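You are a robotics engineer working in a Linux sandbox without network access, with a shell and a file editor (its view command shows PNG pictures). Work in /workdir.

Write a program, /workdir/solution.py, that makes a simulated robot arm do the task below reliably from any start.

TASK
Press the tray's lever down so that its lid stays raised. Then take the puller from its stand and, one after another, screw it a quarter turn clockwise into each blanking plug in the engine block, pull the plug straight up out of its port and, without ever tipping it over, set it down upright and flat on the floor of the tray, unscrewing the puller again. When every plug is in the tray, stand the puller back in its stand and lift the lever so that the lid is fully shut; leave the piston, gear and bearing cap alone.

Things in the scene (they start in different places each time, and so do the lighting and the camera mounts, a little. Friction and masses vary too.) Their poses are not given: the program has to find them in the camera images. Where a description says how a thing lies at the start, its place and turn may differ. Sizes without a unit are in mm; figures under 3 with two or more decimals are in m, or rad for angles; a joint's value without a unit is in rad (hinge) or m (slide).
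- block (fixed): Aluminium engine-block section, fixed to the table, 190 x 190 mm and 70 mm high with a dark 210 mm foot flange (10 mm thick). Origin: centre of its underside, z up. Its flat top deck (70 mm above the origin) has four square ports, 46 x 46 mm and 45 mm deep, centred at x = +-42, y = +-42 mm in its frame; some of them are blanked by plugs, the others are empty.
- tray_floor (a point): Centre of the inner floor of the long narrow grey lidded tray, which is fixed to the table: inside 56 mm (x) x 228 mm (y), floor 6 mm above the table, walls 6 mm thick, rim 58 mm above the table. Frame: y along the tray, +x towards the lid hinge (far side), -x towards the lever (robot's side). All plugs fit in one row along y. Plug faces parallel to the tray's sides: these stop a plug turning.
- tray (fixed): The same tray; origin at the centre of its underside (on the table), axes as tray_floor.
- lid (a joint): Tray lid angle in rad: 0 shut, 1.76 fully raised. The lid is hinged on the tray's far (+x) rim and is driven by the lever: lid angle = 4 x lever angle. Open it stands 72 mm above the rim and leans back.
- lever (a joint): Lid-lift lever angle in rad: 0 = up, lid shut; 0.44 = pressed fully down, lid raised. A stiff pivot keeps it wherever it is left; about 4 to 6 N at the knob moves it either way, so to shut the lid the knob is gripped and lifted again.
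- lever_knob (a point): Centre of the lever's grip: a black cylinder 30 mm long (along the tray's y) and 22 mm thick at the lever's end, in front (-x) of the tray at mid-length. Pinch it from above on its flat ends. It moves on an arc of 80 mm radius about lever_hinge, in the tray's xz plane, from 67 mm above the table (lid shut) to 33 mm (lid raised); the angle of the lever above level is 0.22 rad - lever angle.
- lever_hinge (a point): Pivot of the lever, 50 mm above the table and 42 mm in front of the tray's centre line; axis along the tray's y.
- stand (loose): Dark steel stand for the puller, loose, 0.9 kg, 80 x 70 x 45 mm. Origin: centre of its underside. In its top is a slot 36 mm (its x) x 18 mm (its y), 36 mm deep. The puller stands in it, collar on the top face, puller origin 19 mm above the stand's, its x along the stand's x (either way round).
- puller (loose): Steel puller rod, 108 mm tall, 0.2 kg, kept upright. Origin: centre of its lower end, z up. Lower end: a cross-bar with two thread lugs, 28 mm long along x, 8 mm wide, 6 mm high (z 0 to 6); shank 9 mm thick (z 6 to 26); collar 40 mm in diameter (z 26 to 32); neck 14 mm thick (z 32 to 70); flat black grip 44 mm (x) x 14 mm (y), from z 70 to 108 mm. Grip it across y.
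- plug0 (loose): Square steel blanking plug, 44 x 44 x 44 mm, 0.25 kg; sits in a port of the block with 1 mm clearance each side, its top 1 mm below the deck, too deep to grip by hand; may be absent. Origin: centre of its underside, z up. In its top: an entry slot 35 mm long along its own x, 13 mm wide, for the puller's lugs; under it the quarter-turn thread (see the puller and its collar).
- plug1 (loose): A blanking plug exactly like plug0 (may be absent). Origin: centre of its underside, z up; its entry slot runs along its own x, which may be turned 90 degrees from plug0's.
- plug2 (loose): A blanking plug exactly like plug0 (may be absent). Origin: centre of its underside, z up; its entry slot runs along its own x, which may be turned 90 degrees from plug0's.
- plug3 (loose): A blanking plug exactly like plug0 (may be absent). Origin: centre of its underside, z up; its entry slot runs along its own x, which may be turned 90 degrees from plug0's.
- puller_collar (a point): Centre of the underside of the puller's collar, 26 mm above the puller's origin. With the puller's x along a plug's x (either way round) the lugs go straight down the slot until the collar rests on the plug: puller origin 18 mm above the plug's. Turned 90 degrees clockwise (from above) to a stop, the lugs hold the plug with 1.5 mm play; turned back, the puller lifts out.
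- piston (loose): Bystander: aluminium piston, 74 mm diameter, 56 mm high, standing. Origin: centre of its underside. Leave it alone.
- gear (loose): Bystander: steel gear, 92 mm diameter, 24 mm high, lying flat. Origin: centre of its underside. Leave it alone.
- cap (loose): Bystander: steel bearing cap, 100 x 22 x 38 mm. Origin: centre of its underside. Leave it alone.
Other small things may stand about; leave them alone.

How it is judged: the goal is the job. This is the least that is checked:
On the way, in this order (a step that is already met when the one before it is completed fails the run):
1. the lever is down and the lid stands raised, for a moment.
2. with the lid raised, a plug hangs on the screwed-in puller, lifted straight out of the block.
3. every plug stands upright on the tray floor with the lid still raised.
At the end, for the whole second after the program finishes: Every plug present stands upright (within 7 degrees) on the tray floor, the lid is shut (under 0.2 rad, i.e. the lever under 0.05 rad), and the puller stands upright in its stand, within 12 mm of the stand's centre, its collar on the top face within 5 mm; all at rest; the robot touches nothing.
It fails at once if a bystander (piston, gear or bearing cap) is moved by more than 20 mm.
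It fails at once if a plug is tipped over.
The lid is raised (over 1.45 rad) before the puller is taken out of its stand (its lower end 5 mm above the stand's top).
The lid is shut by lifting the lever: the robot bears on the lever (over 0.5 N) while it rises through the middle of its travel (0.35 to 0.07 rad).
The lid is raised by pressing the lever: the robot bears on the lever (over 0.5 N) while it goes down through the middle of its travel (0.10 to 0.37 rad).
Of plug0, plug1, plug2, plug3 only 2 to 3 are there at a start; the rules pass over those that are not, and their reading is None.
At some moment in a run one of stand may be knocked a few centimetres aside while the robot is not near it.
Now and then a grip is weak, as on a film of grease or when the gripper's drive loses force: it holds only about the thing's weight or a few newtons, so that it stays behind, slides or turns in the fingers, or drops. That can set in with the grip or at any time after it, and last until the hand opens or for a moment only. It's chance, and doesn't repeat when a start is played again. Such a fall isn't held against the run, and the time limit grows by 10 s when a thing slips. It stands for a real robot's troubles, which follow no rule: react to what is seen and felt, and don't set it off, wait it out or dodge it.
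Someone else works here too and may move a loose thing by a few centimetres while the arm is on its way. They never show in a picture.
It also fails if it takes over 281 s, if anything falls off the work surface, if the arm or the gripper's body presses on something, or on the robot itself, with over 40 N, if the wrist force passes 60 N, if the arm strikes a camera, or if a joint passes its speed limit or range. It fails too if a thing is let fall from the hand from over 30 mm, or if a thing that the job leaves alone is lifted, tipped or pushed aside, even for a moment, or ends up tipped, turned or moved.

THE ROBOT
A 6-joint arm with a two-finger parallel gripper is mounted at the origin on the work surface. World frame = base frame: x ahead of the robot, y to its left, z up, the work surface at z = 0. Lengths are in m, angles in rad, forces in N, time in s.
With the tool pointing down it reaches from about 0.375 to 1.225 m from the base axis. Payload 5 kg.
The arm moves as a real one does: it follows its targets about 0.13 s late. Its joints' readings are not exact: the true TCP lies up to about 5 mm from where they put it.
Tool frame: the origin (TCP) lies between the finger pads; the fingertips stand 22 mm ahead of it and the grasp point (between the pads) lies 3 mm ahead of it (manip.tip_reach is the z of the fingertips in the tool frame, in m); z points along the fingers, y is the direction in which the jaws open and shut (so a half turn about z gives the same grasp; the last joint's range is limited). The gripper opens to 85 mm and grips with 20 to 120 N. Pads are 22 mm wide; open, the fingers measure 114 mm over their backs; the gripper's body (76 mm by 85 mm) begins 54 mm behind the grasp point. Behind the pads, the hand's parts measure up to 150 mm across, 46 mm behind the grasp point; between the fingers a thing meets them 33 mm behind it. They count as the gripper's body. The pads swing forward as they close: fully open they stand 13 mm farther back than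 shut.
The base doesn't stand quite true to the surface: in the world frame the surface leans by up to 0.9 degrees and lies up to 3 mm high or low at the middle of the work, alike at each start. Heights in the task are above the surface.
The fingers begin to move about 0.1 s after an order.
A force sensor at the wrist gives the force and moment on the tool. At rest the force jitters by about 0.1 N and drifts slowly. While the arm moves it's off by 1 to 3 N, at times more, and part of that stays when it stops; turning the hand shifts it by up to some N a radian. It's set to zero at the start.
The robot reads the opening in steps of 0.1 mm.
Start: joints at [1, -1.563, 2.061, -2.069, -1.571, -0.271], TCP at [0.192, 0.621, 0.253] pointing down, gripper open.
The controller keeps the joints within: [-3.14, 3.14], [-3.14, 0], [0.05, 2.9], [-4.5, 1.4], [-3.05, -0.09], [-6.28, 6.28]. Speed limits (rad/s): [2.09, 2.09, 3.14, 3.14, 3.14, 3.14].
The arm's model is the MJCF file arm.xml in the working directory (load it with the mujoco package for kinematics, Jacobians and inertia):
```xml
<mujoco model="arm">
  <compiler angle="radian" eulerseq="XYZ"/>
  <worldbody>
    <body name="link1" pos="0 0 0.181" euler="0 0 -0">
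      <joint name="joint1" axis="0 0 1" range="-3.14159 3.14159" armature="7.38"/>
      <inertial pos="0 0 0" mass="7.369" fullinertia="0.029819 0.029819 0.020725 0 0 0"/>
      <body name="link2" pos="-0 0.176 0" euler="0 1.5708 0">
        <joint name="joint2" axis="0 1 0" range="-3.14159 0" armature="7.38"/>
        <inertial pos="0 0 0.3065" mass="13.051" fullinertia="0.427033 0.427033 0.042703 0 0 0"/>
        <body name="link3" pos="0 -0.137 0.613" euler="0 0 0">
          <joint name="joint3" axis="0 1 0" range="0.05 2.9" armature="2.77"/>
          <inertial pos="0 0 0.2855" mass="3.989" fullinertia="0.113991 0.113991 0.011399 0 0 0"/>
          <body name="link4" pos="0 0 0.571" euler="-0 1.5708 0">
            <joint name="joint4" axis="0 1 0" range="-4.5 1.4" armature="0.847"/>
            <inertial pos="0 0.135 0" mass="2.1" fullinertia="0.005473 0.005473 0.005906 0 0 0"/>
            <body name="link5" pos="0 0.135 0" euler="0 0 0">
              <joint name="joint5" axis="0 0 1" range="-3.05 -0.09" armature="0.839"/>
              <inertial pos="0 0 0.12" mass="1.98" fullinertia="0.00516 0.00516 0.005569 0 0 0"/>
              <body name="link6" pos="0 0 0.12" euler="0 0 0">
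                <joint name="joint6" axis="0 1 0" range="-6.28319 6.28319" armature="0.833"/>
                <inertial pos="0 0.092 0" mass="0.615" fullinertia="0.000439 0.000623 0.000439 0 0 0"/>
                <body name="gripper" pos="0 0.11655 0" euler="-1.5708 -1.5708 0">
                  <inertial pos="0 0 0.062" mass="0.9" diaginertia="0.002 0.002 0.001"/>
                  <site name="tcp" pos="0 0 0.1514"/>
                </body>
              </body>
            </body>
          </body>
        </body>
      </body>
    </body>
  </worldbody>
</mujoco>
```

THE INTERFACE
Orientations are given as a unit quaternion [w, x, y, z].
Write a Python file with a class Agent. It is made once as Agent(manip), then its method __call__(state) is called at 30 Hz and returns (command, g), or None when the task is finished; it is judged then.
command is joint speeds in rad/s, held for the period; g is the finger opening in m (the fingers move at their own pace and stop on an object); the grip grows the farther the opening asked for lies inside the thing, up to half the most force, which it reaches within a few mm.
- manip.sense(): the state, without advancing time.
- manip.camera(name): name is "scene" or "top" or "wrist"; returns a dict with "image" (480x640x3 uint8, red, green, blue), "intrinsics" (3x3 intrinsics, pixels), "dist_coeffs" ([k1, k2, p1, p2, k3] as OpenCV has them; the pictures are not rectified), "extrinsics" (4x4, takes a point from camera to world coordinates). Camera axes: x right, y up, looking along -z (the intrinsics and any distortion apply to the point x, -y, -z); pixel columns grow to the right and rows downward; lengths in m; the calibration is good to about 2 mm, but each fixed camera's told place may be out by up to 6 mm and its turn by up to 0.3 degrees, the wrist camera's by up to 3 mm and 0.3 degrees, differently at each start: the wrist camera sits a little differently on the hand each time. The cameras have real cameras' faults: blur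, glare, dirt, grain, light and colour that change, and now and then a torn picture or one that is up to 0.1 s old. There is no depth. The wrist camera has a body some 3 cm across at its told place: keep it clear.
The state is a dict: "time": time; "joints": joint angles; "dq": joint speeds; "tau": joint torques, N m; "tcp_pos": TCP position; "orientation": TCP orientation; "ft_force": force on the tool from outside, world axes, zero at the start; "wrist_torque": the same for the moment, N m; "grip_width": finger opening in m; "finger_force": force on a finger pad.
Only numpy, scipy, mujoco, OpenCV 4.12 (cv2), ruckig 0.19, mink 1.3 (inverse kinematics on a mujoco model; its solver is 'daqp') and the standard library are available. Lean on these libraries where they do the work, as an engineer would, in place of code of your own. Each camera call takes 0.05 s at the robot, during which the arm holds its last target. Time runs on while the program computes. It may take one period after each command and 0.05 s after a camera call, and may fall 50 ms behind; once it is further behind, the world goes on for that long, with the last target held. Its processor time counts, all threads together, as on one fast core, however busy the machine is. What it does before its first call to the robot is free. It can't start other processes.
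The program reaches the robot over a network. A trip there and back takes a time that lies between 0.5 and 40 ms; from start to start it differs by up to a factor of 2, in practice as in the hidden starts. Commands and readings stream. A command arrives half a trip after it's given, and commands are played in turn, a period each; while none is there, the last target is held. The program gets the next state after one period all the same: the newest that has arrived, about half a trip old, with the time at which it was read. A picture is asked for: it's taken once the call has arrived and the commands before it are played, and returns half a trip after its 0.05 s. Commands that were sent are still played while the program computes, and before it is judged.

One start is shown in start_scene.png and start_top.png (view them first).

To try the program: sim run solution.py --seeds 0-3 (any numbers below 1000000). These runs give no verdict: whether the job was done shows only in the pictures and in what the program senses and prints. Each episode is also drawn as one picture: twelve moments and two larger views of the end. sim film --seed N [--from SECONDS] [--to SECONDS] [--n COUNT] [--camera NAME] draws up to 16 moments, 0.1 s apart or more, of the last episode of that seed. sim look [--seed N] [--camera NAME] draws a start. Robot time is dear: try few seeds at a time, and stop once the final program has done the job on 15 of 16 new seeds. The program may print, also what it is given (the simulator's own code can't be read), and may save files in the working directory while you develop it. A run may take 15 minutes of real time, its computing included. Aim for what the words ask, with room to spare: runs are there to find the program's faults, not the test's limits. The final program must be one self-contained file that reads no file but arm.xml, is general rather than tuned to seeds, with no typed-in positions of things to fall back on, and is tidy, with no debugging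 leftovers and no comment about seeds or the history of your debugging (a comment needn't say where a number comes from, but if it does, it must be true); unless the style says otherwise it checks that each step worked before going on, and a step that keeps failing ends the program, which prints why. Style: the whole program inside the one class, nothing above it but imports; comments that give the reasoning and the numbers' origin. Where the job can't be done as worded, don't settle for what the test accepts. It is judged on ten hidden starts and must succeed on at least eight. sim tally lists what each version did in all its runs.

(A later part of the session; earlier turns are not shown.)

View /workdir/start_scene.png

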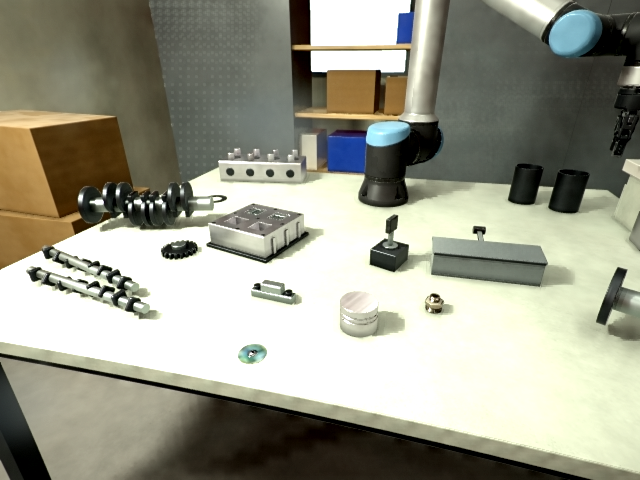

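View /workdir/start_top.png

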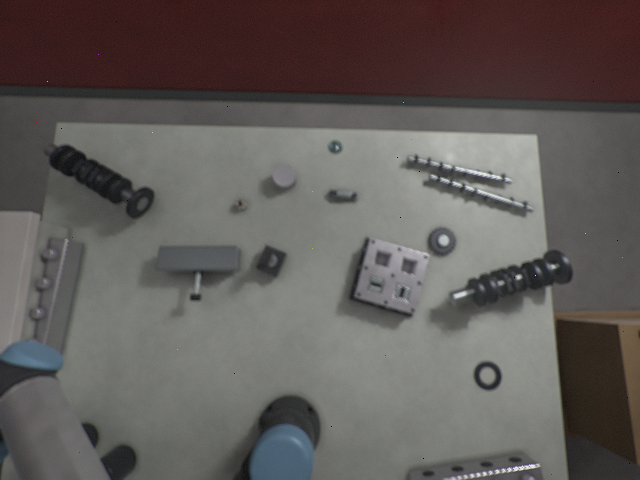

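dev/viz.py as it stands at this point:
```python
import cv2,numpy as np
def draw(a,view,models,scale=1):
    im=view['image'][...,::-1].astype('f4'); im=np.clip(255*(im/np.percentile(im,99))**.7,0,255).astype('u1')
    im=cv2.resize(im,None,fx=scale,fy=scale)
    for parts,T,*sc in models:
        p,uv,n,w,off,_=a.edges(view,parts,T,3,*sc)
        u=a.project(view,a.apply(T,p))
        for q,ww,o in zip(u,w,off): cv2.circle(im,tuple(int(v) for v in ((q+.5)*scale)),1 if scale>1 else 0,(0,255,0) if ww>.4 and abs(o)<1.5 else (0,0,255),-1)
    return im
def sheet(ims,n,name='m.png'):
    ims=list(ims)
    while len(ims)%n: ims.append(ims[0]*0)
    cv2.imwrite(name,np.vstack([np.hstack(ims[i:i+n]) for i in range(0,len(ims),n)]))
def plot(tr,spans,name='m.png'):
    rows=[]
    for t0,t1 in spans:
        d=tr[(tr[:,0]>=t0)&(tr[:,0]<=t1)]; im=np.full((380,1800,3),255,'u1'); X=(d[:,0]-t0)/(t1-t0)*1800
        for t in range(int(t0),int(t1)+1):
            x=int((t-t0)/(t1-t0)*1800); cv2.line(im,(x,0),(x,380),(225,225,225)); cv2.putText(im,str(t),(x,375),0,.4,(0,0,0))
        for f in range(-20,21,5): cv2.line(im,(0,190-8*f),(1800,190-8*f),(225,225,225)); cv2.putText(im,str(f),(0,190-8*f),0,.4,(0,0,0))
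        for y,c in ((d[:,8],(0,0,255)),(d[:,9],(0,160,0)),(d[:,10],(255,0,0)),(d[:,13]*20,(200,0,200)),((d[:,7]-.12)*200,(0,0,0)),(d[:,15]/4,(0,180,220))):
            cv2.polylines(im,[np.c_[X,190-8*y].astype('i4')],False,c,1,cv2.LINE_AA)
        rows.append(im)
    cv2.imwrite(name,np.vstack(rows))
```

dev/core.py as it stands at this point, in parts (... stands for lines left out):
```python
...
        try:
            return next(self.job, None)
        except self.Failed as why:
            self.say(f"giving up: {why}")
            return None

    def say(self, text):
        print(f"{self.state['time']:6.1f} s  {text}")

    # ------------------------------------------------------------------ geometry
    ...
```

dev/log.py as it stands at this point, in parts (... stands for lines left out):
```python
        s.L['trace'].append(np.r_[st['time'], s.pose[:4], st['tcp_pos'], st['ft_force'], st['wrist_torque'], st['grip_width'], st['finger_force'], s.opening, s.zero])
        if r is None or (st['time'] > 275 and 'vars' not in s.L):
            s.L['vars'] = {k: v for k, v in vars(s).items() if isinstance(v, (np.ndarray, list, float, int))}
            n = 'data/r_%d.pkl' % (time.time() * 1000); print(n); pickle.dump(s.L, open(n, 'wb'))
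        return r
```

```bash
cd /workdir; cat > solution.py <<'E'
import cv2
import mujoco
import numpy as np
import ruckig
from scipy.ndimage import map_coordinates
from scipy.optimize import least_squares
from scipy.spatial.transform import Rotation


class Agent:
    """Moves the blanking plugs from the engine block into the lidded tray with the puller.

    The job is a generator (run) that yields one command a period. The top camera says roughly
    where things are, the wrist camera places them to about 0.5 mm, and the last millimetres are
    found by touch.

    A pose is [x, y, z, yaw, pitch, roll] in the table's frame, angles left out being zero. It is
    the TCP's while the hand is empty and the puller's origin's while the hand holds the puller.
    Dimensions are the task's, unless a comment says they were measured in the pictures.
    """

    DT = 1 / 30
    TRIES = 4
    PORTS = [(x, y) for x in (-.042, .042) for y in (-.042, .042)]
    DOWN = np.diag([1., -1, -1, 1])     # the tool frame, pointing down, in an upright frame
    # TCP above the puller's origin: the pads cover most of the grip (70 to 108 mm), and in the
    # tray the wide finger links stay above the raised lid.
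    GRASP = .094
    AROUND_GRIP = .034                  # opening: 10 mm of room at either side of the grip
    EMPTY_OVER = .17                    # fingertips 17 mm over the tallest thing, the raised lid
    HELD_OVER = .103                    # a plug on the puller passes 13 mm over the deck
    # Sideways yield in contact, m/s per N. Contacts measure about 30 N/mm and the loop's delay is
    # about 0.17 s, so this settles without ringing.
    GIVE = .00012
    # How a part of a model looks beside its surroundings; one that only HIDES has no edges sought.
    DARK, EITHER, HIDES = -1, 0, None

    class Failed(Exception):
        """A step cannot be made to work."""

    class Dropped(Exception):
        """The puller has left the fingers."""

    def __init__(self, manip):
        cv2.setNumThreads(1)
        self.manip = manip
        self.arm = mujoco.MjModel.from_xml_path("arm.xml")
        self.kin = mujoco.MjData(self.arm)
        self.state = None
        self.q = self.pose = None       # the arm's target, as joint angles and as a pose
        self.opening = .085
        self.tool = self.DOWN           # the tool frame in the frame that self.pose describes
        self.table = np.eye(4)          # the table's frame in the world
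        self.told = None                # the wrist camera in the tool frame, as the robot tells it
        self.mount = np.eye(4)          # the correction to that
        self.zero = np.zeros(6)         # the force sensor's offset
        self.block = self.tray = self.stand = None
        self.lever = 0.
        self.holding = False            # the puller is in the hand
        self.loaded = False             # a plug is screwed onto the puller
        self.unsure = False             # the grip has slipped or gone slack and is to be renewed
        self.job = self.run()

    def __call__(self, state):
        self.state = state
        if self.q is None:
            self.q = np.array(state["joints"])
            self.pose = self.unframe(self.fk(self.q) @ self.DOWN)
        try:
            return next(self.job, None)
        except self.Failed as why:
            self.say(f"giving up: {why}")
            return None

    def say(self, text):
        print(f"{self.state['time']:6.1f} s  {text}")

    # ------------------------------------------------------------------------------ the job

    def run(self):
        self.told = np.linalg.inv(self.fk(self.q)) @ self.manip.camera("wrist")["extrinsics"]
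        top, scene = self.picture("top"), self.picture("scene")
        blocks = self.spot(top, scene, self.block_model()[:5], .07, np.arange(-45, 45, 3))
        trays = self.spot(top, scene, self.tray_model(0), .06, np.arange(-45, 45, 2.5))
        stands = self.spot(top, scene, self.stand_model(True), .045, np.arange(-90, 90, 7.5))
        plugs = yield from self.find_block(blocks)
        yield from self.find_stand(stands, any_turn=True)
        yield from self.find_tray(trays)

        yield from self.work_lever(.44)
        yield from self.insist("taking the puller", self.take_puller)
        # 70 mm apart, plugs cannot touch however they turn. The far end is filled first, so that
        # nothing is carried over a plug that already stands there.
        far = -np.sign(self.within(self.tray, self.block[:3])[1])
        for n, plug in enumerate(plugs):
            yield from self.transfer(plug, far * .07 * (1 - n))
            self.say(f"plug {n + 1} of {len(plugs)} stands in the tray")
        yield from self.insist("standing the puller back", self.return_puller)
        yield from self.work_lever(0.)
        self.say("done")

    def insist(self, what, step, *args):
        """Repeat a step, which can start from wherever it was left, until it reports success."""
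        for _ in range(self.TRIES):
            try:
                if (yield from step(*args)):
                    return
            except self.Dropped:
                self.say(f"lost the puller while {what}")
                yield from self.recover()
        raise self.Failed(f"{what} failed {self.TRIES} times")

    def transfer(self, plug, along):
        # Of the equivalent yaws, these keep the lid out of the wrist camera's view of the puller
        # and the last joint well within its range.
        plug[3] = self.nearest(plug[3], -2.1, np.pi)
        screwed = plug[3] - np.pi / 2
        yaw = min(self.tray[3] - np.pi, self.tray[3] - 1.5 * np.pi, key=lambda a: abs(a - screwed))
        berth = np.r_[self.apply(self.frame(self.tray), (0, along, .006)), yaw]
        yield from self.insist("entering a plug", self.enter_plug, plug)
        yield from self.insist("screwing in", self.twist, screwed)
        self.loaded = True
        yield from self.insist("pulling a plug", self.pull_plug, plug)
        yield from self.insist("setting a plug down", self.set_plug_down, berth)
        yield from self.insist("unscrewing", self.twist, yaw + np.pi / 2)
        yield from self.insist("leaving a plug", self.leave_plug, berth, iter((.2, -.4, .6, -.8)))
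        self.loaded = False

    # ------------------------------------------------------------------------------ the lever

    def work_lever(self, goal):
        """Grip the knob and take it along its arc to the stop, until the camera sees it there."""
        def grip_at(angle):
            # The knob sits 5 mm ahead of the grasp point: the fingertips stay 19 mm off the table.
            return np.r_[self.apply(self.frame(self.tray), self.knob(angle) + (0, 0, .008)), self.tray[3], 0, 0]

        for _ in range(self.TRIES):
            yield from self.clear_lever()
            self.opening = .05
            yield from self.travel(grip_at(self.lever) + (0, 0, .03, 0, 0, 0))
            yield from self.tare()
            yield from self.move(grip_at(self.lever), .06)
            if .026 < (yield from self.jaws(.028)) and self.state["finger_force"] > 0.5:
                way = np.sign(goal - .22)
                near = goal - way * .05         # 4 mm short of the stop
                # With the knob turning between the pads the lever takes 10 to 14 N.
                for angle in np.linspace(self.lever, near, 3)[1:] if way * (near - self.lever) > 0 else ():
                    if not (yield from self.glide(grip_at(angle) - self.pose, .02, 22)):
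                        break
                else:
                    yield from self.glide(grip_at(goal + way * .05) - self.pose, .003, 18)
            yield from self.jaws(.05)
            yield from self.see_lever()
            if abs(self.lever - goal) < .03:
                self.say("the lid is raised" if goal else "the lid is shut")
                return
            self.say(f"the lever is at {self.lever:.2f} rad, not {goal:.2f}")
        raise self.Failed("the lever does not go to its stop")

    def see_lever(self):
        view = yield from self.look_at(self.apply(self.frame(self.tray), (-.01, 0, .06)), self.tray[3], .24, .16)
        # Only the parts that move count; the lid turns four times as far, so it shows the angle best.
        angles = np.arange(0, .445, .005)
        scores = [self.support([view], self.lever_model(a), self.frame(self.tray)) for a in angles]
        if max(scores) < .3:
            raise self.Failed("cannot see the lever")
        self.lever = angles[np.argmax(scores)]
        if self.lever > .4:
            # The open rim places the tray better than the lid did.
            views = [view, (yield from self.look_at(self.tray[:3] + (0, 0, .06), self.tray[3], .19, .25))]
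            T, support = self.fit(views, self.tray_model(self.lever), self.frame(self.tray),
                                  (.005, .005, .002, 0, 0, .02))
            if support > .35:
                self.tray = self.unframe(T)[:4]

    def clear_lever(self):
        """If the stand is where the hand or the knob must go, slide it away by the puller, which
        stays in its slot."""
        def room(points):
            # The hand on the knob takes up 76 x 150 mm; the puller's radius is 23 mm.
            return self.gap(self.tray, (-.1, 0), (.06, .075), points) - .023

        def gaps(points):
            return np.stack([self.gap(self.tray, (0, 0), (.038, .124), points),
                             self.gap(self.tray, (-.085, 0), (.047, .015), points),
                             self.gap(self.block, (0, 0), (.105, .105), points)], -1)

        for _ in range(self.TRIES):
            if room(self.stand[:3]) < .08:      # near enough for a knock to have put it in the way
                yield from self.find_stand([self.stand])
            if room(self.stand[:3]) > .015:
                return
            # The shortest slide that makes room and on which the stand (corners at 53 mm) comes
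            # no closer to anything fixed than it is already, ending within the arm's reach.
            turns = np.radians(np.arange(0, 360, 10))
            slides = np.array([(d * np.cos(a), d * np.sin(a), 0) for d in np.arange(.03, .2, .01) for a in turns])
            paths = self.stand[:3] + slides[:, None] * np.linspace(0, 1, 12)[:, None]
            good = (np.all(gaps(paths) >= np.minimum(gaps(self.stand[:3]) - .001, .062), axis=(1, 2))
                    & (room(paths[:, -1]) > .035) & (np.linalg.norm(paths[:, -1], axis=1) > .41))
            if not good.any():
                break
            self.say("sliding the stand away from the lever")
            slide = slides[good.argmax()]
            yield from self.grasp(self.stand + (0, 0, .019, 0))
            start = self.pose.copy()
            try:
                yield from self.glide((0, 0, .002), .01, 10)    # the collar just off the stand
                yield from self.glide(slide, .03, 20, give=False)
                yield from self.glide(-.004 * slide / np.linalg.norm(slide), .02, 20, give=False)
            except self.Dropped:
                self.say("lost the puller while sliding the stand")
            self.stand[:2] += (self.pose - start)[:2]
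            yield from self.release()
            yield from self.find_stand([self.stand])
            if room(self.stand[:3]) > .015:
                return
        raise self.Failed("cannot get the stand away from the lever")

    # ------------------------------------------------------------------------------ the puller

    def take_puller(self):
        if not self.holding:
            puller = yield from self.find_stand([self.stand])
            puller[3] = self.nearest(puller[3], -1.5, np.pi)
            self.opening = self.AROUND_GRIP
            yield from self.travel(puller + (0, 0, self.GRASP + .045, 0))
            # The stand may have been moved while the arm was on its way.
            view = yield from self.look()
            seen, support = self.fit([view], self.stand_model(True), self.frame(self.stand), (.005, .005, 0, 0, 0, .05))
            if support < .3 or np.linalg.norm(seen[:2, 3] - self.stand[:2]) > .003:
                self.say("the stand has moved")
                return False
            if not (yield from self.grasp(puller)):
                return False
        return (yield from self.lift_out(self.stand[2] + .045, self.stand[2] + .019))

    def return_puller(self):
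        yield from self.find_stand([self.stand])
        yaw = self.nearest(self.stand[3], self.pose[3], np.pi)
        if not (yield from self.insert(np.r_[self.stand[:3], yaw], .045, .019, nudges=3)):
            return False
        yield from self.release()
        yield from self.find_stand([self.stand])
        self.say("the puller stands in its stand")
        return True

    def enter_plug(self, plug):
        if not (yield from self.insert(plug, .044, .018)):
            return False
        yield from self.renew_grip()
        return True

    def twist(self, yaw):
        """Turn the puller in a plug. In the middle of the thread's play this takes no torque."""
        if (yield from self.glide((0, 0, 0, yaw - self.pose[3]), .02, 10)):
            return True
        self.say("the thread binds")
        yield from self.glide((0, 0, 0, -.2 * np.sign(yaw - self.pose[3])), .02, 10)
        yield from self.reseat()
        return False

    def pull_plug(self, plug):
        if (yield from self.weigh()) < 1.2:     # half a plug's weight
            self.say("the plug does not come with the puller")
            yield from self.reseat()
            return False
        return (yield from self.lift_out(self.block[2] + .07 + .0195, plug[2] + .018))

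    def set_plug_down(self, berth):
        # The plug hangs with its underside 19.5 mm below the puller's origin.
        if not (yield from self.insert(berth, .052 + .0195, .018, nudges=5)):
            return False
        yield from self.renew_grip()
        return True

    def leave_plug(self, berth, turns):
        if (yield from self.weigh()) > 1.2:
            self.say("the plug still hangs on the puller")
            yield from self.reseat()
            yield from self.twist(self.pose[3] + next(turns))
            return False
        return (yield from self.lift_out(berth[2] + .044, berth[2] + .018))

    def weigh(self):
        """Lift the seated puller 8 mm, past the thread's play; returns the weight that has come on."""
        for _ in range(self.TRIES):
            yield from self.tare(.2)
            yield from self.glide((0, 0, .008), .02, 12)
            weight = -(yield from self.sense(.2))[2]
            yield from self.check_grip()
            if not self.unsure:
                return weight
            yield from self.reseat()
        raise self.Failed("the puller keeps slipping")

    def lift_out(self, mouth, seat):
        """Lift the puller straight up to its travelling height. If it has stayed behind in its
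        socket, whose mouth it clears at the given height, grip it afresh and return False."""
        yield from self.glide((0, 0, max(mouth + .003 - self.pose[2], 0)), .035, 15)
        if self.pose[2] > mouth:
            yield from self.move(np.r_[self.pose[:2], max(self.HELD_OVER, self.pose[2]), self.pose[3:]])
            yield from self.check_grip()
            if self.pose[2] > mouth + .003:
                return True
        yield from self.glide((0, 0, min(seat + .008 - self.pose[2], 0)), .015, 8)
        yield from self.reseat()
        return False

    def insert(self, socket, mouth, seat, nudges=7):
        """Lower the puller into a socket until it is seated. mouth and seat are the heights of its
        origin over the socket's when it enters and when it is home. If it lands on the mouth it
        tries a little to the side, in steps that are smaller than the narrowest clearance."""
        mouth, seat = socket[2] + mouth, socket[2] + seat
        for nudge in ((0, 0), (.003, 0), (-.003, 0), (0, .0025), (0, -.0025), (.006, 0), (-.006, 0))[:nudges]:
            place = self.apply(self.frame(socket), (*nudge, 0))[:2]
            if np.linalg.norm(place - self.pose[:2]) > .015:
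                yield from self.travel(np.r_[place, self.HELD_OVER, socket[3]])
            yield from self.check_grip()
            doubt = .009 if self.unsure else .005       # in the height of the puller's lower end
            yield from self.move(np.r_[place, mouth + doubt, socket[3]])
            yield from self.tare(.25)
            # Contact is 3 N more than the plug's weight coming off. An impact adds about 2.3 N
            # for each mm/s, so the arm is slow wherever one can happen.
            force = 5.5 if self.loaded else 3
            for height, speed in ((mouth - doubt, .01), (seat + doubt, .022), (seat - doubt, .005)):
                touched = not (yield from self.glide((0, 0, height - self.pose[2]), speed, force))
                if touched:
                    break
            if touched:
                yield from self.ease_off(force - 2)
            yield from self.check_grip()
            if abs(self.pose[2] - seat) < .007 and (touched or self.unsure):
                return True
            if not touched:
                raise self.Failed("the puller meets nothing where it should be seated")
            self.say(f"stopped {(self.pose[2] - seat) * 1000:.0f} mm above the seat")
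            yield from self.glide((0, 0, max(mouth + doubt - self.pose[2], .003)), .02, 12)
        return False

    def ease_off(self, force):
        """Rise until the collar no longer presses, and on to the middle of the 1.5 mm of play."""
        yield from self.wait(.2)
        for _ in range(40):
            if self.wrench()[2] < force:
                break
            yield self.step(self.pose + (0, 0, .00005, 0, 0, 0))
        yield from self.glide((0, 0, .0004), .004, 10)

    def reseat(self):
        """Lower the puller, which is just above its seat, onto it and take a fresh grip."""
        yield from self.tare(.2)
        if not (yield from self.glide((0, 0, -.002 if self.unsure and self.pose[2] < 0 else -.012), .005, 6)):
            yield from self.ease_off(4)
        yield from self.check_grip()
        self.unsure = True
        yield from self.renew_grip()

    def renew_grip(self):
        """With the puller seated: if the grip is in doubt, let go and take it again."""
        if self.unsure:
            self.say("renewing the grip")
            seated = self.pose[:4].copy()
            yield from self.release()
            if not (yield from self.grasp(seated, approach=False)):
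                raise self.Dropped
            yield from self.float_up()

    def float_up(self):
        """From a fresh grip, find the middle of the thread's play."""
        yield from self.glide((0, 0, .0007), .004, 10)

    def grasp(self, puller, approach=True):
        """Grip the upright puller across its grip."""
        goal = np.r_[puller[:3] + (0, 0, self.GRASP), puller[3], 0, 0]
        self.opening = self.AROUND_GRIP
        if approach:
            yield from self.travel(goal + (0, 0, .045, 0, 0, 0))
        yield from self.tare(.2)
        if not (yield from self.glide(goal - self.pose, .04, 6, give=False)):
            self.say("the fingers met something on the way to the puller")
            yield from self.move(self.pose + (0, 0, .02, 0, 0, 0))
            return False
        if not .011 < (yield from self.jaws(0.)) < .017:
            self.say("the fingers did not close on the puller's grip")
            yield from self.jaws(self.AROUND_GRIP)
            return False
        self.retool(self.rigid((0, 0, self.GRASP)) @ self.DOWN)
        self.holding, self.unsure = True, False
        return True

    def release(self):
        self.holding = self.unsure = False
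        self.retool(self.DOWN)
        yield from self.jaws(self.AROUND_GRIP)

    def check_grip(self):
        """See how the puller sits in the fingers. If it has slid or turned, steer it as it now sits."""
        view = yield from self.look(.1, 2)
        hand = np.linalg.inv(self.table) @ view["hand"]
        seen = self.see_in_hand(view, hand @ np.linalg.inv(self.tool))
        if seen is not None:
            before = self.pose.copy()
            self.retool(np.linalg.inv(seen) @ hand)
            change = self.pose - before
            self.say(f"the puller has slipped {-change[2] * 1000:.0f} mm and turned {np.degrees(change[4]):.0f} deg")
            self.unsure = True
        elif self.state["finger_force"] < 25 and not self.unsure:       # a sound grip reads near 60 N
            self.say("the grip has gone slack")
            self.unsure = True

    def see_in_hand(self, view, expected):
        return None

    def recover(self):
        raise self.Failed("no recovery")
        yield

    # ------------------------------------------------------------------------------ finding things

    def spot(self, top, scene, parts, height, degrees):
        """The likeliest places of a thing in the arm's working area, best first. The top camera
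        proposes them and the scene camera, which sees things from the side, helps to rank them."""
        found = self.search(top, parts, height, (.65, 0), (.32, .6), .004, np.radians(degrees), 4)
        side = [self.search(scene, parts, height, pose, (.016, .016), .004, pose[3] + np.radians([-4, 0, 4]))[0][1]
                for pose, _ in found]
        return [found[i][0] for i in np.argsort([-score - extra for (_, score), extra in zip(found, side)])]

    def find_block(self, guesses):
        """Place the block and return the plugs' poses. Its bolt holes, seen from several sides, also
        calibrate the wrist camera's mount and give the table's height and lean."""
        parts = self.block_model()
        for guess in guesses:
            deck, yaw = guess[:3] + (0, 0, .07), guess[3]
            views = [(yield from self.look_at(deck, yaw + np.pi / 2, .21))]
            guess, score = self.search(views[0], parts, .07, guess, (.03, .03), .002, yaw + np.radians(np.arange(-6, 7, 1.5)))[0]
            if score < .3:
                continue
            for turn, height, aside in ((0, .21, .06), (0, .21, -.06), (-1, .21, 0), (-1, .17, 0)):
                views.append((yield from self.look_at(deck, yaw + turn * np.pi / 2, height, aside=aside)))
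            spread = [.01] * 5 + [.05] + [.002] * 6
            T, _ = self.fit(views, parts, self.frame(guess), spread, reaches=(12, 7))
            self.mount = np.eye(4)
            T, support = self.fit(views, parts[5:], T, spread, reaches=(10, 6, 3, 3))
            if support > .6:
                break
            self.mount = np.eye(4)
        else:
            raise self.Failed("cannot find the block")
        self.table = T @ self.rigid(turn=(0, 0, -self.unframe(T)[3])) @ self.rigid(-T[:3, 3] * (1, 1, 0))
        self.block = self.unframe(np.linalg.inv(self.table) @ T)[:4]
        self.retool(self.DOWN)

        # A slot is a strip darker than both its sides; an empty port has no such strip.
        X, Y = np.mgrid[-15:16, -15:16] * .001
        plugs = []
        for x, y in self.PORTS:
            top = self.apply(self.frame(self.block), np.stack([X + x, Y + y, X * 0 + .069], -1))
            patch = np.mean([cv2.remap(np.log(view["grey"]), self.project(view, top).astype("f4"), None, cv2.INTER_LINEAR)
                             for view in views], 0)
            darkness = [min(patch[(abs(along) < .013) & (side * across > .009)].mean() for side in (-1, 1))
                        - patch[(abs(along) < .013) & (abs(across) < .004)].mean() for along, across in ((X, Y), (Y, X))]
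            if abs(darkness[0] - darkness[1]) > .2 and max(darkness) > .2:
                plugs.append(np.r_[self.apply(self.frame(self.block), (x, y, .025)),
                                   self.block[3] + np.argmax(darkness) * np.pi / 2])
        if not 2 <= len(plugs) <= 3:
            raise self.Failed(f"the block seems to hold {len(plugs)} plugs, not 2 or 3")
        self.say(f"the block holds {len(plugs)} plugs")
        return plugs

    def find_tray(self, guesses):
        for guess in guesses:
            lid, yaw = guess[:3] + (0, 0, .06), guess[3]
            views = [(yield from self.look_at(lid, yaw, .22, .2)), (yield from self.look_at(lid, yaw, .17, .0))]
            guess, _ = self.search(views[0], self.tray_model(0), .06, guess, (.03, .03), .002,
                                   yaw + np.radians(np.arange(-6, 7, 1.5)))[0]
            # The lid may start a little ajar.
            fits = {angle: self.fit(views, self.tray_model(angle), self.frame(guess), (.01, .01, .001, 0, 0, .05))
                    for angle in (0, .015, .03)}
            self.lever = max(fits, key=lambda angle: fits[angle][1])
            T, support = fits[self.lever]
            if support > .35:
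                self.tray = self.unframe(T)[:4]
                return
        raise self.Failed("cannot find the tray")

    def find_stand(self, guesses, any_turn=False):
        """Place the stand, which may have been moved by some centimetres from each guess. With the
        hand empty, the puller has to be seen standing in it, and its pose is returned."""
        occupied = not self.holding
        parts = self.stand_model(occupied)
        drop = self.GRASP * self.holding
        for guess in guesses:
            # The outline alone is too near a square to tell its x from its y.
            turns = np.radians(np.arange(-90, 90, 5) if any_turn else np.arange(-40, 41, 5))
            yaw = self.pose[3] if self.holding else self.nearest(guess[3], self.pose[3], np.pi / 2)
            for height in (.25, .32):
                views = [(yield from self.look_at(guess[:3] + (0, 0, .045), yaw, height - drop, .1 if self.holding else .2))]
                pose, _ = self.search(views[0], parts, .045, guess, (height - .17,) * 2, .002, guess[3] + turns)[0]
                if self.fit(views, parts, self.frame(pose), (.01, .01, 0, 0, 0, .1))[1] < .35:
                    continue
                views.append((yield from self.look_at(pose[:3] + (0, 0, .045), yaw, .2 - drop, 0.)))
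                T, support = self.fit(views, parts, self.frame(pose), (.01, .01, .001, 0, 0, .1))
                if support < .35:
                    continue
                puller = None
                if occupied:        # the slot leaves the puller about 4 mm of room each way
                    P, support = self.fit(views, self.puller_model(), T @ self.rigid((0, 0, .019)), (.003, .003, 0, 0, 0, .05))
                    puller = self.unframe(P)[:4]
                if support > .3:
                    self.stand = self.unframe(T)[:4]
                    return puller
        raise self.Failed("cannot see the puller in its stand" if occupied else "cannot find the stand")

    # ------------------------------------------------------------------------------ models
    # A model is a list of (corners of a convex part, shade); a part hides those listed before it.

    def block_model(self):
        grid = (-.085, 0, .085)         # the bolt holes, measured in the pictures
        return ([(self.box((.19, .19, 0), (0, 0, .07)), self.EITHER)]
                + [(self.box((.046, .046, 0), (x, y, .07)), self.DARK) for x, y in self.PORTS]
                + [(self.rod(.0105, 0, (x, y, .071)), self.DARK) for x in grid for y in grid])

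    @staticmethod
    def knob(lever):
        return np.array([-.042 - .08 * np.cos(.22 - lever), 0, .05 + .08 * np.sin(.22 - lever)])

    def lever_model(self, lever):
        """Knob and lid. The lid's size, hinge and lip were measured in the pictures. Once the lid
        is steep, its clearest outline from above is the lip on its free edge."""
        hinge = self.rigid((.035, 0, .06), (0, 4 * lever, 0))
        plate = self.apply(hinge, self.box((.074, .248, .004), (-.037, 0, 0)))
        lip = self.apply(hinge, self.box((0, .246, .009), (-.073, 0, -.002)))
        lid = [(plate, self.HIDES), (lip, self.EITHER)] if lever > .3 else [
            (plate, self.EITHER), (self.rod(.012, .24, (.035, 0, .06), axis=1), self.HIDES)]
        return [(self.rod(.021, .029, self.knob(lever), axis=1), self.DARK)] + lid

    def tray_model(self, lever):
        bar = self.apply(self.rigid((-.042, 0, .05), (0, .22 - lever, 0)), self.box((.08, .012, .008), (-.04, 0, 0)))
        if lever < .3:
            return [(bar, self.EITHER)] + self.lever_model(lever)
        knob, (plate, _), (lip, _) = self.lever_model(lever)
        return [(self.box((.068, .24, 0), (0, 0, .058)), self.EITHER), (self.box((.056, .228, 0), (0, 0, .058)), self.DARK),
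                (self.box((.016, .26, 0), (.031, 0, .06)), self.HIDES), (bar, self.EITHER), knob,
                (plate, self.HIDES), (lip, self.HIDES)]

    def stand_model(self, occupied):
        puller = [(corners + (0, 0, .019), shade) for corners, shade in self.puller_model()]
        return [(self.box((.08, .07, 0), (0, 0, .045)), self.DARK)] + puller * occupied

    def puller_model(self):
        """The collar's top face and the grip, whose edges are rounded."""
        grip = np.vstack([self.box(np.array([.044, .014, .038]) - .003 * (1 - side), (0, 0, .089)) for side in np.eye(3)])
        return [(self.rod(.04, 0, (0, 0, .032)), self.EITHER), (grip, self.DARK)]

    def hand_model(self, width):
        """What hides things from the wrist camera, in the tool frame."""
        tip = self.manip.tip_reach - .013 * (width / .085) ** 2
        pad = np.vstack([self.box((.024, .01, 0), (0, width / 2 + .0055, tip + .001)),
                         self.box((.03, .022, 0), (0, width / 2 + .012, tip - .035))])
        links = np.vstack([self.box((.042, .024, 0), (0, width / 2 + .011, tip - .033)),
                           self.box((.042, .066, 0), (0, .042, -.06))])
        return [part * (1, side, 1) for part in (pad, links) for side in (-1, 1)]

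    # ------------------------------------------------------------------------------ vision

    def picture(self, name, count=3):
        """The median of a few pictures, which removes a torn one and some grain."""
        shots = [self.manip.camera(name) for _ in range(count)]
        view = shots[-1]
        grey = np.median([cv2.cvtColor(shot["image"], cv2.COLOR_RGB2GRAY) for shot in shots], axis=0)
        # The pedestal keeps relative contrast from blowing up the noise in black areas.
        view["grey"] = cv2.GaussianBlur(cv2.medianBlur(grey.astype("f4"), 3), (0, 0), .7) + 15
        view["wrist"] = name == "wrist"
        if view["wrist"]:
            view["hand"] = view["extrinsics"] @ np.linalg.inv(self.told)
            view["screens"] = self.hand_model(self.state["grip_width"])
        return view

    def look(self, settle=.4, count=3):
        yield from self.wait(settle)
        return self.picture("wrist", count)

    def look_at(self, point, yaw, height, slant=.27, aside=0.):
        """Picture a point from a pose at this height and yaw. slant is the tangent of the line of
        sight's angle from the vertical; the optical axis has 0.34."""
        camera = self.apply(self.tool, self.told[:3, 3])
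        back = (height + camera[2] - point[2]) * slant - camera[0]
        place = point[:2] + self.apply(self.frame((0, 0, 0, yaw)), (back, aside, 0))[:2]
        yield from self.travel(np.r_[place, height, yaw])
        view = yield from self.look()
        if self.holding:
            view["screens"] += [self.apply(np.linalg.inv(self.tool), self.rod(.046, .11, (0, 0, .054)))]
        return view

    def eye(self, view):
        return np.linalg.inv(self.table) @ view["extrinsics"] @ (self.mount if view["wrist"] else np.eye(4))

    def project(self, view, points):
        eye = self.eye(view)
        p = (points - eye[:3, 3]) @ eye[:3, :3]
        x, y = -p[..., 0] / p[..., 2], p[..., 1] / p[..., 2]
        k1, k2, p1, p2, k3 = view["dist_coeffs"]
        r = x * x + y * y
        gain = 1 + r * (k1 + r * (k2 + r * k3))
        K = view["intrinsics"]
        return np.stack([K[0, 0] * (x * gain + 2 * p1 * x * y + p2 * (r + 2 * x * x)) + K[0, 2],
                         K[1, 1] * (y * gain + 2 * p2 * x * y + p1 * (r + 2 * y * y)) + K[1, 2]], -1)

    def outline(self, view, parts, T, spacing=.002):
        """Points on the visible silhouettes of a model at T, in its own frame, with their tangents
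        (anticlockwise as seen), shades and part numbers."""
        to_eye = np.linalg.inv(self.eye(view)) @ T
        bodies = [corners for corners, _ in parts]
        if view["wrist"]:
            hand = np.linalg.inv(self.table @ T) @ view["hand"]
            bodies += [self.apply(hand, screen) for screen in view["screens"]]

        def ray(points):
            p = self.apply(to_eye, points)
            return p[:, :2] / np.maximum(-p[:, 2:], .01)

        hulls = [body[cv2.convexHull(ray(body).astype("f4") * 500, returnPoints=False)[:, 0]] for body in bodies]
        found = []
        for i, (_, shade) in enumerate(parts):
            if shade is self.HIDES:
                continue
            side = np.roll(hulls[i], -1, 0) - hulls[i]
            length = np.linalg.norm(side, axis=1)
            ends = np.cumsum(length)
            along = np.arange(spacing / 2, ends[-1], spacing)
            k = np.searchsorted(ends, along)
            tangent = side[k] / length[k, None]
            points = hulls[i][k] + tangent * (along - ends[k] + length[k])[:, None]
            rays, seen = ray(points), np.ones(len(points), bool)
            for hull in hulls[i + 1:]:
                corner = ray(hull)
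                d = np.roll(corner, -1, 0) - corner
                inward = np.c_[-d[:, 1], d[:, 0]] / (np.linalg.norm(d, axis=1)[:, None] + 1e-12)
                seen &= (rays @ inward.T - (corner * inward).sum(1)).min(1) < -.005     # 2 pixels outside
            found.append(np.c_[points, tangent, np.full(len(k), shade), np.full(len(k), i)][seen])
        found = np.vstack(found)
        return found[:, :3], found[:, 3:6], found[:, 6], found[:, 7].astype(int)

    def search(self, view, parts, height, centre, reach, cell, yaws, count=1):
        """The best (pose, score) pairs for a model standing on the table. The picture is redrawn as
        a plan at the given height, and its edge directions are correlated with the model's."""
        eye = self.eye(view)[:3, 3]
        stamps = []
        for yaw in yaws:
            T = self.frame((*centre[:2], 0, yaw))
            points, tangents, shade, _ = self.outline(dict(view, screens=[]), parts, T, cell)
            rays = [self.apply(T, p) - eye for p in (points, points + 1e-4 * tangents)]
            a, b = [(eye + ray * (height - eye[2]) / ray[:, 2:])[:, :2] @ (1, 1j) for ray in rays]
            stamps.append(((a - complex(*centre[:2])) / cell, -1j * (b - a) / abs(b - a), shade))
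        k = int(max(abs(place).max() for place, _, _ in stamps)) + 2
        axes = [centre[i] + cell * np.arange(-int(reach[i] / cell) - k, int(reach[i] / cell) + k + 1) for i in (0, 1)]
        X, Y = np.meshgrid(*axes, indexing="ij")
        uv = self.project(view, np.stack([X, Y, X * 0 + height], -1)).astype("f4")
        plan = cv2.remap(np.log(view["grey"]), uv, None, cv2.INTER_LINEAR, borderValue=np.nan)
        gx, gy = np.nan_to_num(np.gradient(cv2.GaussianBlur(plan, (0, 0), .8)))
        size = np.hypot(gx, gy) + 1e-9
        unit = (gx + 1j * gy) / size
        # Contrast saturates, so a faint edge counts like a strong one. Squaring a direction drops
        # its sign, for the parts that may be lighter or darker.
        fields = unit * size ** 2 / (size ** 2 + .04 ** 2), unit ** 2 * size ** 2 / (size ** 2 + .02 ** 2)
        fields = np.dstack([half for field in fields for half in (field.real, field.imag)]).astype("f4")
        scores = []
        for place, normal, shade in stamps:
            weights = -shade * normal, (shade == self.EITHER) * normal ** 2
            stamp = np.zeros((2 * k + 1, 2 * k + 1, 4), "f4")
            np.add.at(stamp, (np.rint(place.real).astype(int) + k, np.rint(place.imag).astype(int) + k),
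                      np.transpose([half for w in weights for half in (w.real, w.imag)]) / len(place))
            scores.append(cv2.matchTemplate(fields, stamp, cv2.TM_CCORR))
        which, best = np.argmax(scores, 0), np.max(scores, 0)
        found, apart = [], int(.04 / cell)
        for _ in range(count):
            i, j = np.unravel_index(best.argmax(), best.shape)
            found.append((np.array([axes[0][i + k], axes[1][j + k], 0, yaws[which[i, j]]]), best[i, j]))
            best[max(i - apart, 0):i + apart, max(j - apart, 0):j + apart] = -1
        return found

    def edges(self, view, parts, T, reach):
        """For each silhouette point, the edge within reach pixels along its normal. Returns the
        points, the edges' pixels, normals, weights (0 to 1) and offsets, and the part numbers."""
        points, tangents, shade, part = self.outline(view, parts, T)
        uv = self.project(view, self.apply(T, points))
        d = self.project(view, self.apply(T, points + 1e-4 * tangents)) - uv
        normal = np.c_[-d[:, 1], d[:, 0]] / np.linalg.norm(d, axis=1)[:, None]
        inside = np.all((uv > 8) & (uv < (632, 465)), axis=1)       # the gripper's body fills the last rows
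        points, uv, normal, shade, part = (a[inside] for a in (points, uv, normal, shade, part))
        steps = np.arange(-reach - 1.5, reach + 1.6, .5)
        line = uv[:, None] + steps[:, None] * normal[:, None]
        profile = map_coordinates(view["grey"], [line[..., 1], line[..., 0]], order=1, mode="nearest")
        slope = (profile[:, 4:] - profile[:, :-4]) / (2 * profile.mean(1, keepdims=True))
        slope = np.where(shade[:, None] == self.EITHER, abs(slope), -shade[:, None] * slope)
        steps, left, mid, right = steps[3:-3], slope[:, :-2], slope[:, 1:-1], slope[:, 2:]
        merit = np.where((mid >= left) & (mid > right), mid, 0) * np.exp(-(steps / reach) ** 2)
        at = np.arange(len(uv)), merit.argmax(1)
        left, mid, right = left[at], mid[at], right[at]
        offset = steps[at[1]] + .25 * np.clip((right - left) / np.maximum(2 * mid - left - right, 1e-9), -1, 1)
        weight = np.where(merit[at] > 0, mid ** 2 / (mid ** 2 + .02 ** 2), 0)
        return points, uv + offset[:, None] * normal, normal, weight, offset, part

    def support(self, views, parts, T):
        """The share of the model's outline that lies on edges, small parts counting for more."""
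        found = [self.edges(view, parts, T, 3) for view in views]
        weight, offset, part = (np.concatenate([f[i] for f in found]) for i in (3, 4, 5))
        if len(part) < 10:
            return 0.
        return np.average(weight * np.exp(-(offset / 2) ** 4), weights=np.bincount(part)[part] ** -.5)

    def fit(self, views, parts, T, spread, reaches=(8, 5, 3, 2.5)):
        """Pull a model at T onto the edges in the views; returns its frame and its support. spread
        says how far it may be out in its own x, y, z and about them, 0 holding one fixed; six more
        figures let the camera's mount move likewise."""
        spread = np.r_[spread, np.zeros(12 - len(spread))]
        free = spread > 0
        x, mount = np.zeros(free.sum()), self.mount

        def place(x):
            v = np.zeros(12)
            v[free] = x * spread[free]
            self.mount = mount @ self.rigid(v[6:9], v[9:])
            return T @ self.rigid(v[:3], v[3:6])

        def misfit(x, found, reach):
            pose, errors = place(x), [x]
            for view, (points, uv, normal, weight, _, _) in zip(views, found):
                e = ((self.project(view, self.apply(pose, points)) - uv) * normal).sum(1)
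                # Far edges pull no harder than near ones; neighbouring points share their errors,
                # so each counts as if it were good to 2 pixels.
                errors.append(.5 * np.sqrt(weight) * e / (1 + (4 * e / reach) ** 2) ** .25)
            return np.concatenate(errors)

        for reach in reaches:
            found = [self.edges(view, parts, place(x), reach) for view in views]
            x = least_squares(misfit, x, method="lm", ftol=1e-3, args=(found, reach)).x
        T = place(x)
        return T, self.support(views, parts, T)

    # ------------------------------------------------------------------------------ motion

    def fk(self, q):
        self.kin.qpos[:] = q
        mujoco.mj_kinematics(self.arm, self.kin)
        T = np.eye(4)
        T[:3, :3], T[:3, 3] = self.kin.site_xmat[0].reshape(3, 3), self.kin.site_xpos[0]
        return T

    def retool(self, tool):
        """Steer another frame of the hand from now on, without moving."""
        yaw, self.tool = self.pose[3], tool
        self.pose = self.unframe(np.linalg.inv(self.table) @ self.fk(self.q) @ np.linalg.inv(tool))
        self.pose[3] = self.nearest(self.pose[3], yaw, 2 * np.pi)

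    def step(self, pose):
        """The command that takes the arm's target to a nearby pose in one period."""
        if self.holding and self.state["grip_width"] < .008:
            raise self.Dropped
        goal = self.table @ self.frame(pose) @ self.tool
        q, J = self.q.copy(), np.zeros((6, 6))
        for _ in range(2):
            now = self.fk(q)
            mujoco.mj_comPos(self.arm, self.kin)
            mujoco.mj_jacSite(self.arm, self.kin, J[:3], J[3:], 0)
            turn = Rotation.from_matrix(goal[:3, :3] @ now[:3, :3].T).as_rotvec()
            q += np.linalg.solve(J, np.r_[goal[:3, 3] - now[:3, 3], turn])
        speed = (q - self.q) / self.DT
        speed /= max(1, abs(speed / (1.7, 1.7, 2.6, 2.6, 2.6, 2.6)).max())      # 80 % of the limits
        self.q, self.pose = self.q + speed * self.DT, np.array(pose, float)
        return speed, self.opening

    def wait(self, seconds):
        for _ in range(round(seconds / self.DT)):
            yield self.step(self.pose)

    def move(self, goal, speed=.35):
        """A smooth straight move through free space."""
        ask = ruckig.InputParameter(6)
        ask.current_position, ask.target_position = list(self.pose), list(self.full(goal))
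        ask.max_velocity = [speed] * 3 + [1.7, .7, .7]
        ask.max_acceleration, ask.max_jerk = [1.] * 3 + [4., 2., 2.], [6.] * 3 + [25.] * 3
        ask.synchronization = ruckig.Synchronization.Phase
        path = ruckig.Trajectory(6)
        ruckig.Ruckig(6).calculate(ask, path)
        for k in range(1, int(path.duration / self.DT) + 2):
            yield self.step(np.array(path.at_time(min(k * self.DT, path.duration))[0]))

    def travel(self, goal):
        """Go up, across and down. The puller is carried low, so it goes round the raised lid."""
        goal, over = self.full(goal), self.HELD_OVER if self.holding else self.EMPTY_OVER
        if self.pose[2] < over - .001:
            yield from self.move(np.r_[self.pose[:2], over, self.pose[3:]])
        across = np.r_[goal[:2], max(goal[2], over), goal[3:]]
        if self.holding:
            for corner in self.round_lid(self.pose[:3], across[:3]):
                yield from self.move(np.r_[corner[:2], across[2:]])
        yield from self.move(across)
        if goal[2] < over:
            yield from self.move(goal)

    def round_lid(self, start, end):
        """The corners of the shortest way that keeps a plug (corners at 31 mm) off the raised lid."""
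        T = self.frame(self.tray)

        def gap(points):
            return self.gap(self.tray, (.046, 0), (.008, .124), points)

        def cost(corners):
            way = np.array([start, *corners, end]) * (1, 1, 0)
            points = np.linspace(way[:-1], way[1:], 60)
            if gap(points).min() < min(.05, gap(way[[0, -1]]).min() - .002):
                return np.inf
            return np.linalg.norm(np.diff(way, axis=0), axis=1).sum() + .1 * len(corners)

        ways = [[]]
        for y in (-.18, .18):
            front, back = self.apply(T, [(-.005, y, 0), (.11, y, 0)])
            ways += [[front], [back], [front, back], [back, front]]
        return min(ways, key=cost)

    def glide(self, change, speed, force, give=True):
        """A straight move in or near contact. Returns False if more than force (or 0.6 N m about
        the vertical) resists it. With give it yields to sideways forces."""
        change = self.full(change)
        length = np.linalg.norm(change * (1, 1, 1, .02, .1, .1))        # 1 rad of yaw counts as 20 mm
        way = change[:3] / max(np.linalg.norm(change[:3]), 1e-9)
        done = v = 0
        while done < length - 1e-9:
            w = self.wrench()
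            if -w[:3] @ way > force or np.linalg.norm(w[:3]) > force + 18 or -w[5] * np.sign(change[3]) > .6:
                # The target is 0.13 s ahead of the arm: take most of that back.
                yield self.step(self.pose - change / length * min(v * .1, done))
                return False
            v = min(speed, v + .2 * self.DT, np.sqrt(.3 * (length - done)))
            advance = min(v * self.DT, length - done)
            done += advance
            side = give * self.GIVE * (w[:2] - np.clip(w[:2], -1.5, 1.5))       # the sensor's error in motion
            yield self.step(self.pose + change * advance / length + self.full(side * self.DT))
        return True

    def jaws(self, opening):
        """Order an opening and return the one the fingers come to rest at."""
        self.opening = opening
        yield from self.wait(.25)
        for _ in range(20):
            before = self.state["grip_width"]
            yield from self.wait(.1)
            if abs(self.state["grip_width"] - before) < .00025:
                break
        return self.state["grip_width"]

    def wrench(self):
        return np.r_[self.state["ft_force"], self.state["wrist_torque"]] - self.zero

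    def sense(self, settle):
        yield from self.wait(settle)
        samples = []
        for _ in range(4):
            yield self.step(self.pose)
            samples.append(self.wrench())
        return np.mean(samples, 0)

    def tare(self, settle=.3):
        self.zero = self.zero + (yield from self.sense(settle))

    # ------------------------------------------------------------------------------ geometry

    @staticmethod
    def full(pose):
        return np.r_[pose, np.zeros(6 - len(pose))]

    @staticmethod
    def rigid(shift=(0, 0, 0), turn=(0, 0, 0)):
        T = np.eye(4)
        T[:3, :3], T[:3, 3] = Rotation.from_rotvec(turn).as_matrix(), shift
        return T

    def frame(self, pose):
        return self.rigid(pose[:3], Rotation.from_euler("ZYX", self.full(pose)[3:]).as_rotvec())

    @staticmethod
    def unframe(T):
        return np.r_[T[:3, 3], Rotation.from_matrix(T[:3, :3]).as_euler("ZYX")]

    @staticmethod
    def apply(T, points):
        return np.asarray(points) @ T[:3, :3].T + T[:3, 3]

    def within(self, pose, points):
        return self.apply(np.linalg.inv(self.frame(pose)), points)

    def gap(self, pose, centre, half, points):
        """Level distance from points to a rectangle given in the frame of a pose."""
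        return np.linalg.norm(np.maximum(abs(self.within(pose, points)[..., :2] - centre) - half, 0), axis=-1)

    @staticmethod
    def nearest(angle, to, period):
        return angle + period * np.round((to - angle) / period)

    @staticmethod
    def box(size, centre):
        return np.array([(x, y, z) for x in (-.5, .5) for y in (-.5, .5) for z in (-.5, .5)]) * size + centre

    @staticmethod
    def rod(diameter, length, centre, axis=2):
        a = np.linspace(0, 2 * np.pi, 24, endpoint=False)
        rings = [np.c_[np.cos(a) * diameter / 2, np.sin(a) * diameter / 2, a * 0 + end * length] for end in (-.5, .5)]
        return np.roll(np.vstack(rings), axis - 2, axis=1) + centre
E
cat > dev/log.py <<'E'


import pickle, time, traceback, sys
np.set_printoptions(precision=2, suppress=True, linewidth=200)
Plain = Agent
class Agent(Plain):
    def __init__(s, m):
        s.L = dict(trace=[], views=[], said=[], fits=[]); s.tag=None; Plain.__init__(s, m)
    def say(s, t):
        s.L['said'].append((s.state['time'], t)); Plain.say(s, t)
    def note(s, t): s.L['said'].append((s.state['time'], '   # '+t))
    def picture(s, name, *a, **k):
        v = Plain.picture(s, name, *a, **k)
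        w = {k: x for k, x in v.items() if k not in ('grey', 'image')}
        w.update(g8=np.rint(np.clip(v['grey']-15,0,255)).astype('u1'), time=s.state['time'], pose=s.pose.copy(), tool=s.tool.copy(), holding=s.holding, tag=s.tag)
        v['n']=len(s.L['views']); s.L['views'].append(w); return v
    def fit(s, views, parts, T, *a, **k):
        r = Plain.fit(s, views, parts, T, *a, **k); who=sys._getframe(1).f_code.co_name
        s.L['fits'].append((s.state['time'], who, [v['n'] for v in views], parts, r[0], r[1]))
        s.note(f"fit {who} v{[v['n'] for v in views]} {r[0][:3,3]*1e3} {np.degrees(s.unframe(r[0])[3:])} {r[1]:.2f}"); return r
    def glide(s, change, speed, force, *a, **k):
        ok = yield from Plain.glide(s, change, speed, force, *a, **k)
        if not ok: s.note(f"touch at {s.pose[:3]*1e3} v={speed} F={s.wrench()[:3]}")
        return ok
    def __call__(s, st):
        try: r = Plain.__call__(s, st)
        except Exception: print(traceback.format_exc()); r = None
        s.L['trace'].append(np.r_[st['time'], s.pose[:4], st['tcp_pos'], st['ft_force'], st['wrist_torque'], st['grip_width'], st['finger_force'], s.opening, s.zero])
        if r is None or (st['time'] > 278 and 'vars' not in s.L):
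            s.L['vars'] = {k: v for k, v in vars(s).items() if isinstance(v, (np.ndarray, float, int))}
            s.L['trace0']=np.array(s.L['trace'])
            n = 'data/r_%d.pkl' % (time.time() * 1000 % 1e8); print(n); pickle.dump({k:v for k,v in s.L.items() if k!='trace'}, open(n, 'wb'))
        return r
E
cat > dev/ld.py <<'E'
import sys,pickle,glob,time; sys.path[:0]=['.','dev']
from solution import *; from viz import *
np.set_printoptions(precision=2,suppress=True,linewidth=200)
class M: tip_reach=.022
def load(f):
    L=pickle.load(open(f if '/' in f else f'data/r_{f}.pkl','rb')); a=Agent(M()); vars(a).update(L['vars']); a.state={'time':0}
    for v in L['views']: v['grey']=v['g8'].astype('f4')+15; v['image']=np.dstack([v['g8']]*3)
    return a,L
if __name__=='__main__':
    a,L=load(sys.argv[1]); t0,t1=map(float,sys.argv[2:4]) if len(sys.argv)>2 else (0,999)
    for t,s in L['said']:
        if t0<=t<=t1: print('%.1f'%t,s)
E
cat > dev/t5.py <<'E'
from ld import *
class M2(M):
    def camera(s,n): return dict(s.d[n])
for f in sorted(glob.glob('data/c0*')):
    m=M2(); m.d=pickle.load(open(f,'rb')); a=Agent(m); top,scene=a.picture('top',1),a.picture('scene',1); t=time.time()
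    for parts,h,deg in ((a.block_model()[:5], .07, np.arange(-45, 45, 3)),(a.tray_model(0), .06, np.arange(-45, 45, 2.5)),(a.stand_model(True), .045, np.arange(-90, 90, 7.5))):
        found = a.search(top, parts, h, (.65, 0), (.32, .6), .004, np.radians(deg), 4)
        side = [a.search(scene, parts, h, pose, (.016, .016), .004, pose[3] + np.radians([-4, 0, 4]))[0][1] for pose, _ in found]
        print(found[0][0][[0,1,3]],np.array([s for _,s in found[:3]]),np.array(side[:3]),end=' | ')
    print(round(time.time()-t,1))
E
python dev/t5.py
```

```text
[ 0.64 -0.24  0.1 ] [0.72 0.39 0.38] [0.43 0.13 0.16] | [0.49 0.3  0.13] [0.7  0.43 0.43] [0.69 0.12 0.25] | [0.57 0.   0.26] [0.71 0.65 0.54] [0.8  0.12 0.2 ] | 5.4
[ 0.54 -0.34 -0.37] [0.81 0.45 0.42] [0.33 0.16 0.18] | [ 0.63  0.2  -0.04] [0.52 0.46 0.43] [0.43 0.04 0.16] | [0.51 0.12 0.13] [0.62 0.61 0.5 ] [0.83 0.22 0.33] | 5.4
[ 0.58 -0.34 -0.47] [0.63 0.32 0.32] [0.68 0.36 0.17] | [0.53 0.2  0.17] [0.72 0.51 0.49] [0.61 0.07 0.27] | [ 0.57 -0.01 -0.26] [0.65 0.64 0.58] [0.8  0.13 0.  ] | 5.4
[ 0.55 -0.28  0.05] [0.72 0.39 0.36] [0.63 0.19 0.23] | [0.5  0.36 0.  ] [0.76 0.64 0.45] [ 0.84 -0.01  0.2 ] | [ 0.45  0.07 -0.13] [0.64 0.59 0.56] [0.79 0.25 0.04] | 5.4
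[ 0.51 -0.18 -0.21] [0.68 0.39 0.31] [0.68 0.21 0.22] | [ 0.57  0.21 -0.04] [0.72 0.48 0.46] [0.85 0.27 0.53] | [ 0.56 -0.48 -1.18] [0.7  0.64 0.49] [0.08 0.83 0.2 ] | 5.5
[ 0.48 -0.16 -0.1 ] [0.72 0.42 0.34] [0.42 0.31 0.19] | [0.65 0.14 0.04] [0.57 0.44 0.43] [0.59 0.11 0.29] | [ 0.5  -0.45 -0.92] [0.62 0.6  0.5 ] [0.05 0.42 0.  ] | 5.4
[ 0.51 -0.26 -0.1 ] [0.66 0.42 0.38] [0.54 0.35 0.28] | [0.5  0.34 0.04] [0.66 0.41 0.41] [0.84 0.24 0.3 ] | [ 0.52  0.14 -1.57] [0.72 0.65 0.54] [0.39 0.06 0.  ] | 5.5
[ 0.47 -0.32  0.  ] [0.69 0.41 0.35] [0.45 0.1  0.17] | [0.54 0.34 0.09] [0.68 0.55 0.49] [0.72 0.27 0.07] | [ 0.56  0.07 -1.44] [0.64 0.58 0.55] [0.54 0.12 0.19] | 5.4
[ 0.54 -0.29 -0.1 ] [0.68 0.39 0.34] [0.26 0.1  0.12] | [ 0.61  0.14 -0.09] [0.55 0.47 0.41] [0.6  0.1  0.26] | [ 0.55 -0.5  -1.57] [0.61 0.61 0.53] [0.23 0.29 0.  ] | 5.5
[ 0.65 -0.24  0.  ] [0.71 0.49 0.4 ] [0.71 0.21 0.35] | [0.61 0.24 0.  ] [0.75 0.6  0.47] [0.84 0.1  0.05] | [ 0.45 -0.01 -0.26] [0.67 0.66 0.57] [0.64 0.19 0.28] | 5.6
[ 0.51 -0.3  -0.37] [0.83 0.48 0.41] [0.53 0.18 0.12] | [ 0.53  0.3  -0.04] [0.64 0.42 0.42] [0.49 0.19 0.12] | [0.58 0.1  0.52] [0.65 0.56 0.52] [0.74 0.13 0.24] | 5.6
[ 0.46 -0.34 -0.42] [0.61 0.32 0.29] [0.51 0.34 0.22] | [0.52 0.31 0.04] [0.63 0.43 0.41] [0.88 0.1  0.26] | [ 0.57 -0.51 -1.05] [0.6  0.56 0.44] [0.24 0.43 0.19] | 5.6
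[ 0.57 -0.33 -0.31] [0.63 0.39 0.32] [0.57 0.11 0.13] | [0.58 0.38 0.22] [0.57 0.56 0.47] [0.45 0.28 0.06] | [ 0.59 -0.51 -1.57] [0.6  0.58 0.47] [0.19 0.72 0.28] | 5.6
[ 0.54 -0.13  0.05] [0.54 0.38 0.3 ] [0.48 0.18 0.15] | [ 0.51 -0.58  0.26] [0.55 0.51 0.46] [0.09 0.62 0.21] | [ 0.43  0.14 -1.44] [0.62 0.54 0.5 ] [0.41 0.29 0.  ] | 5.4
```

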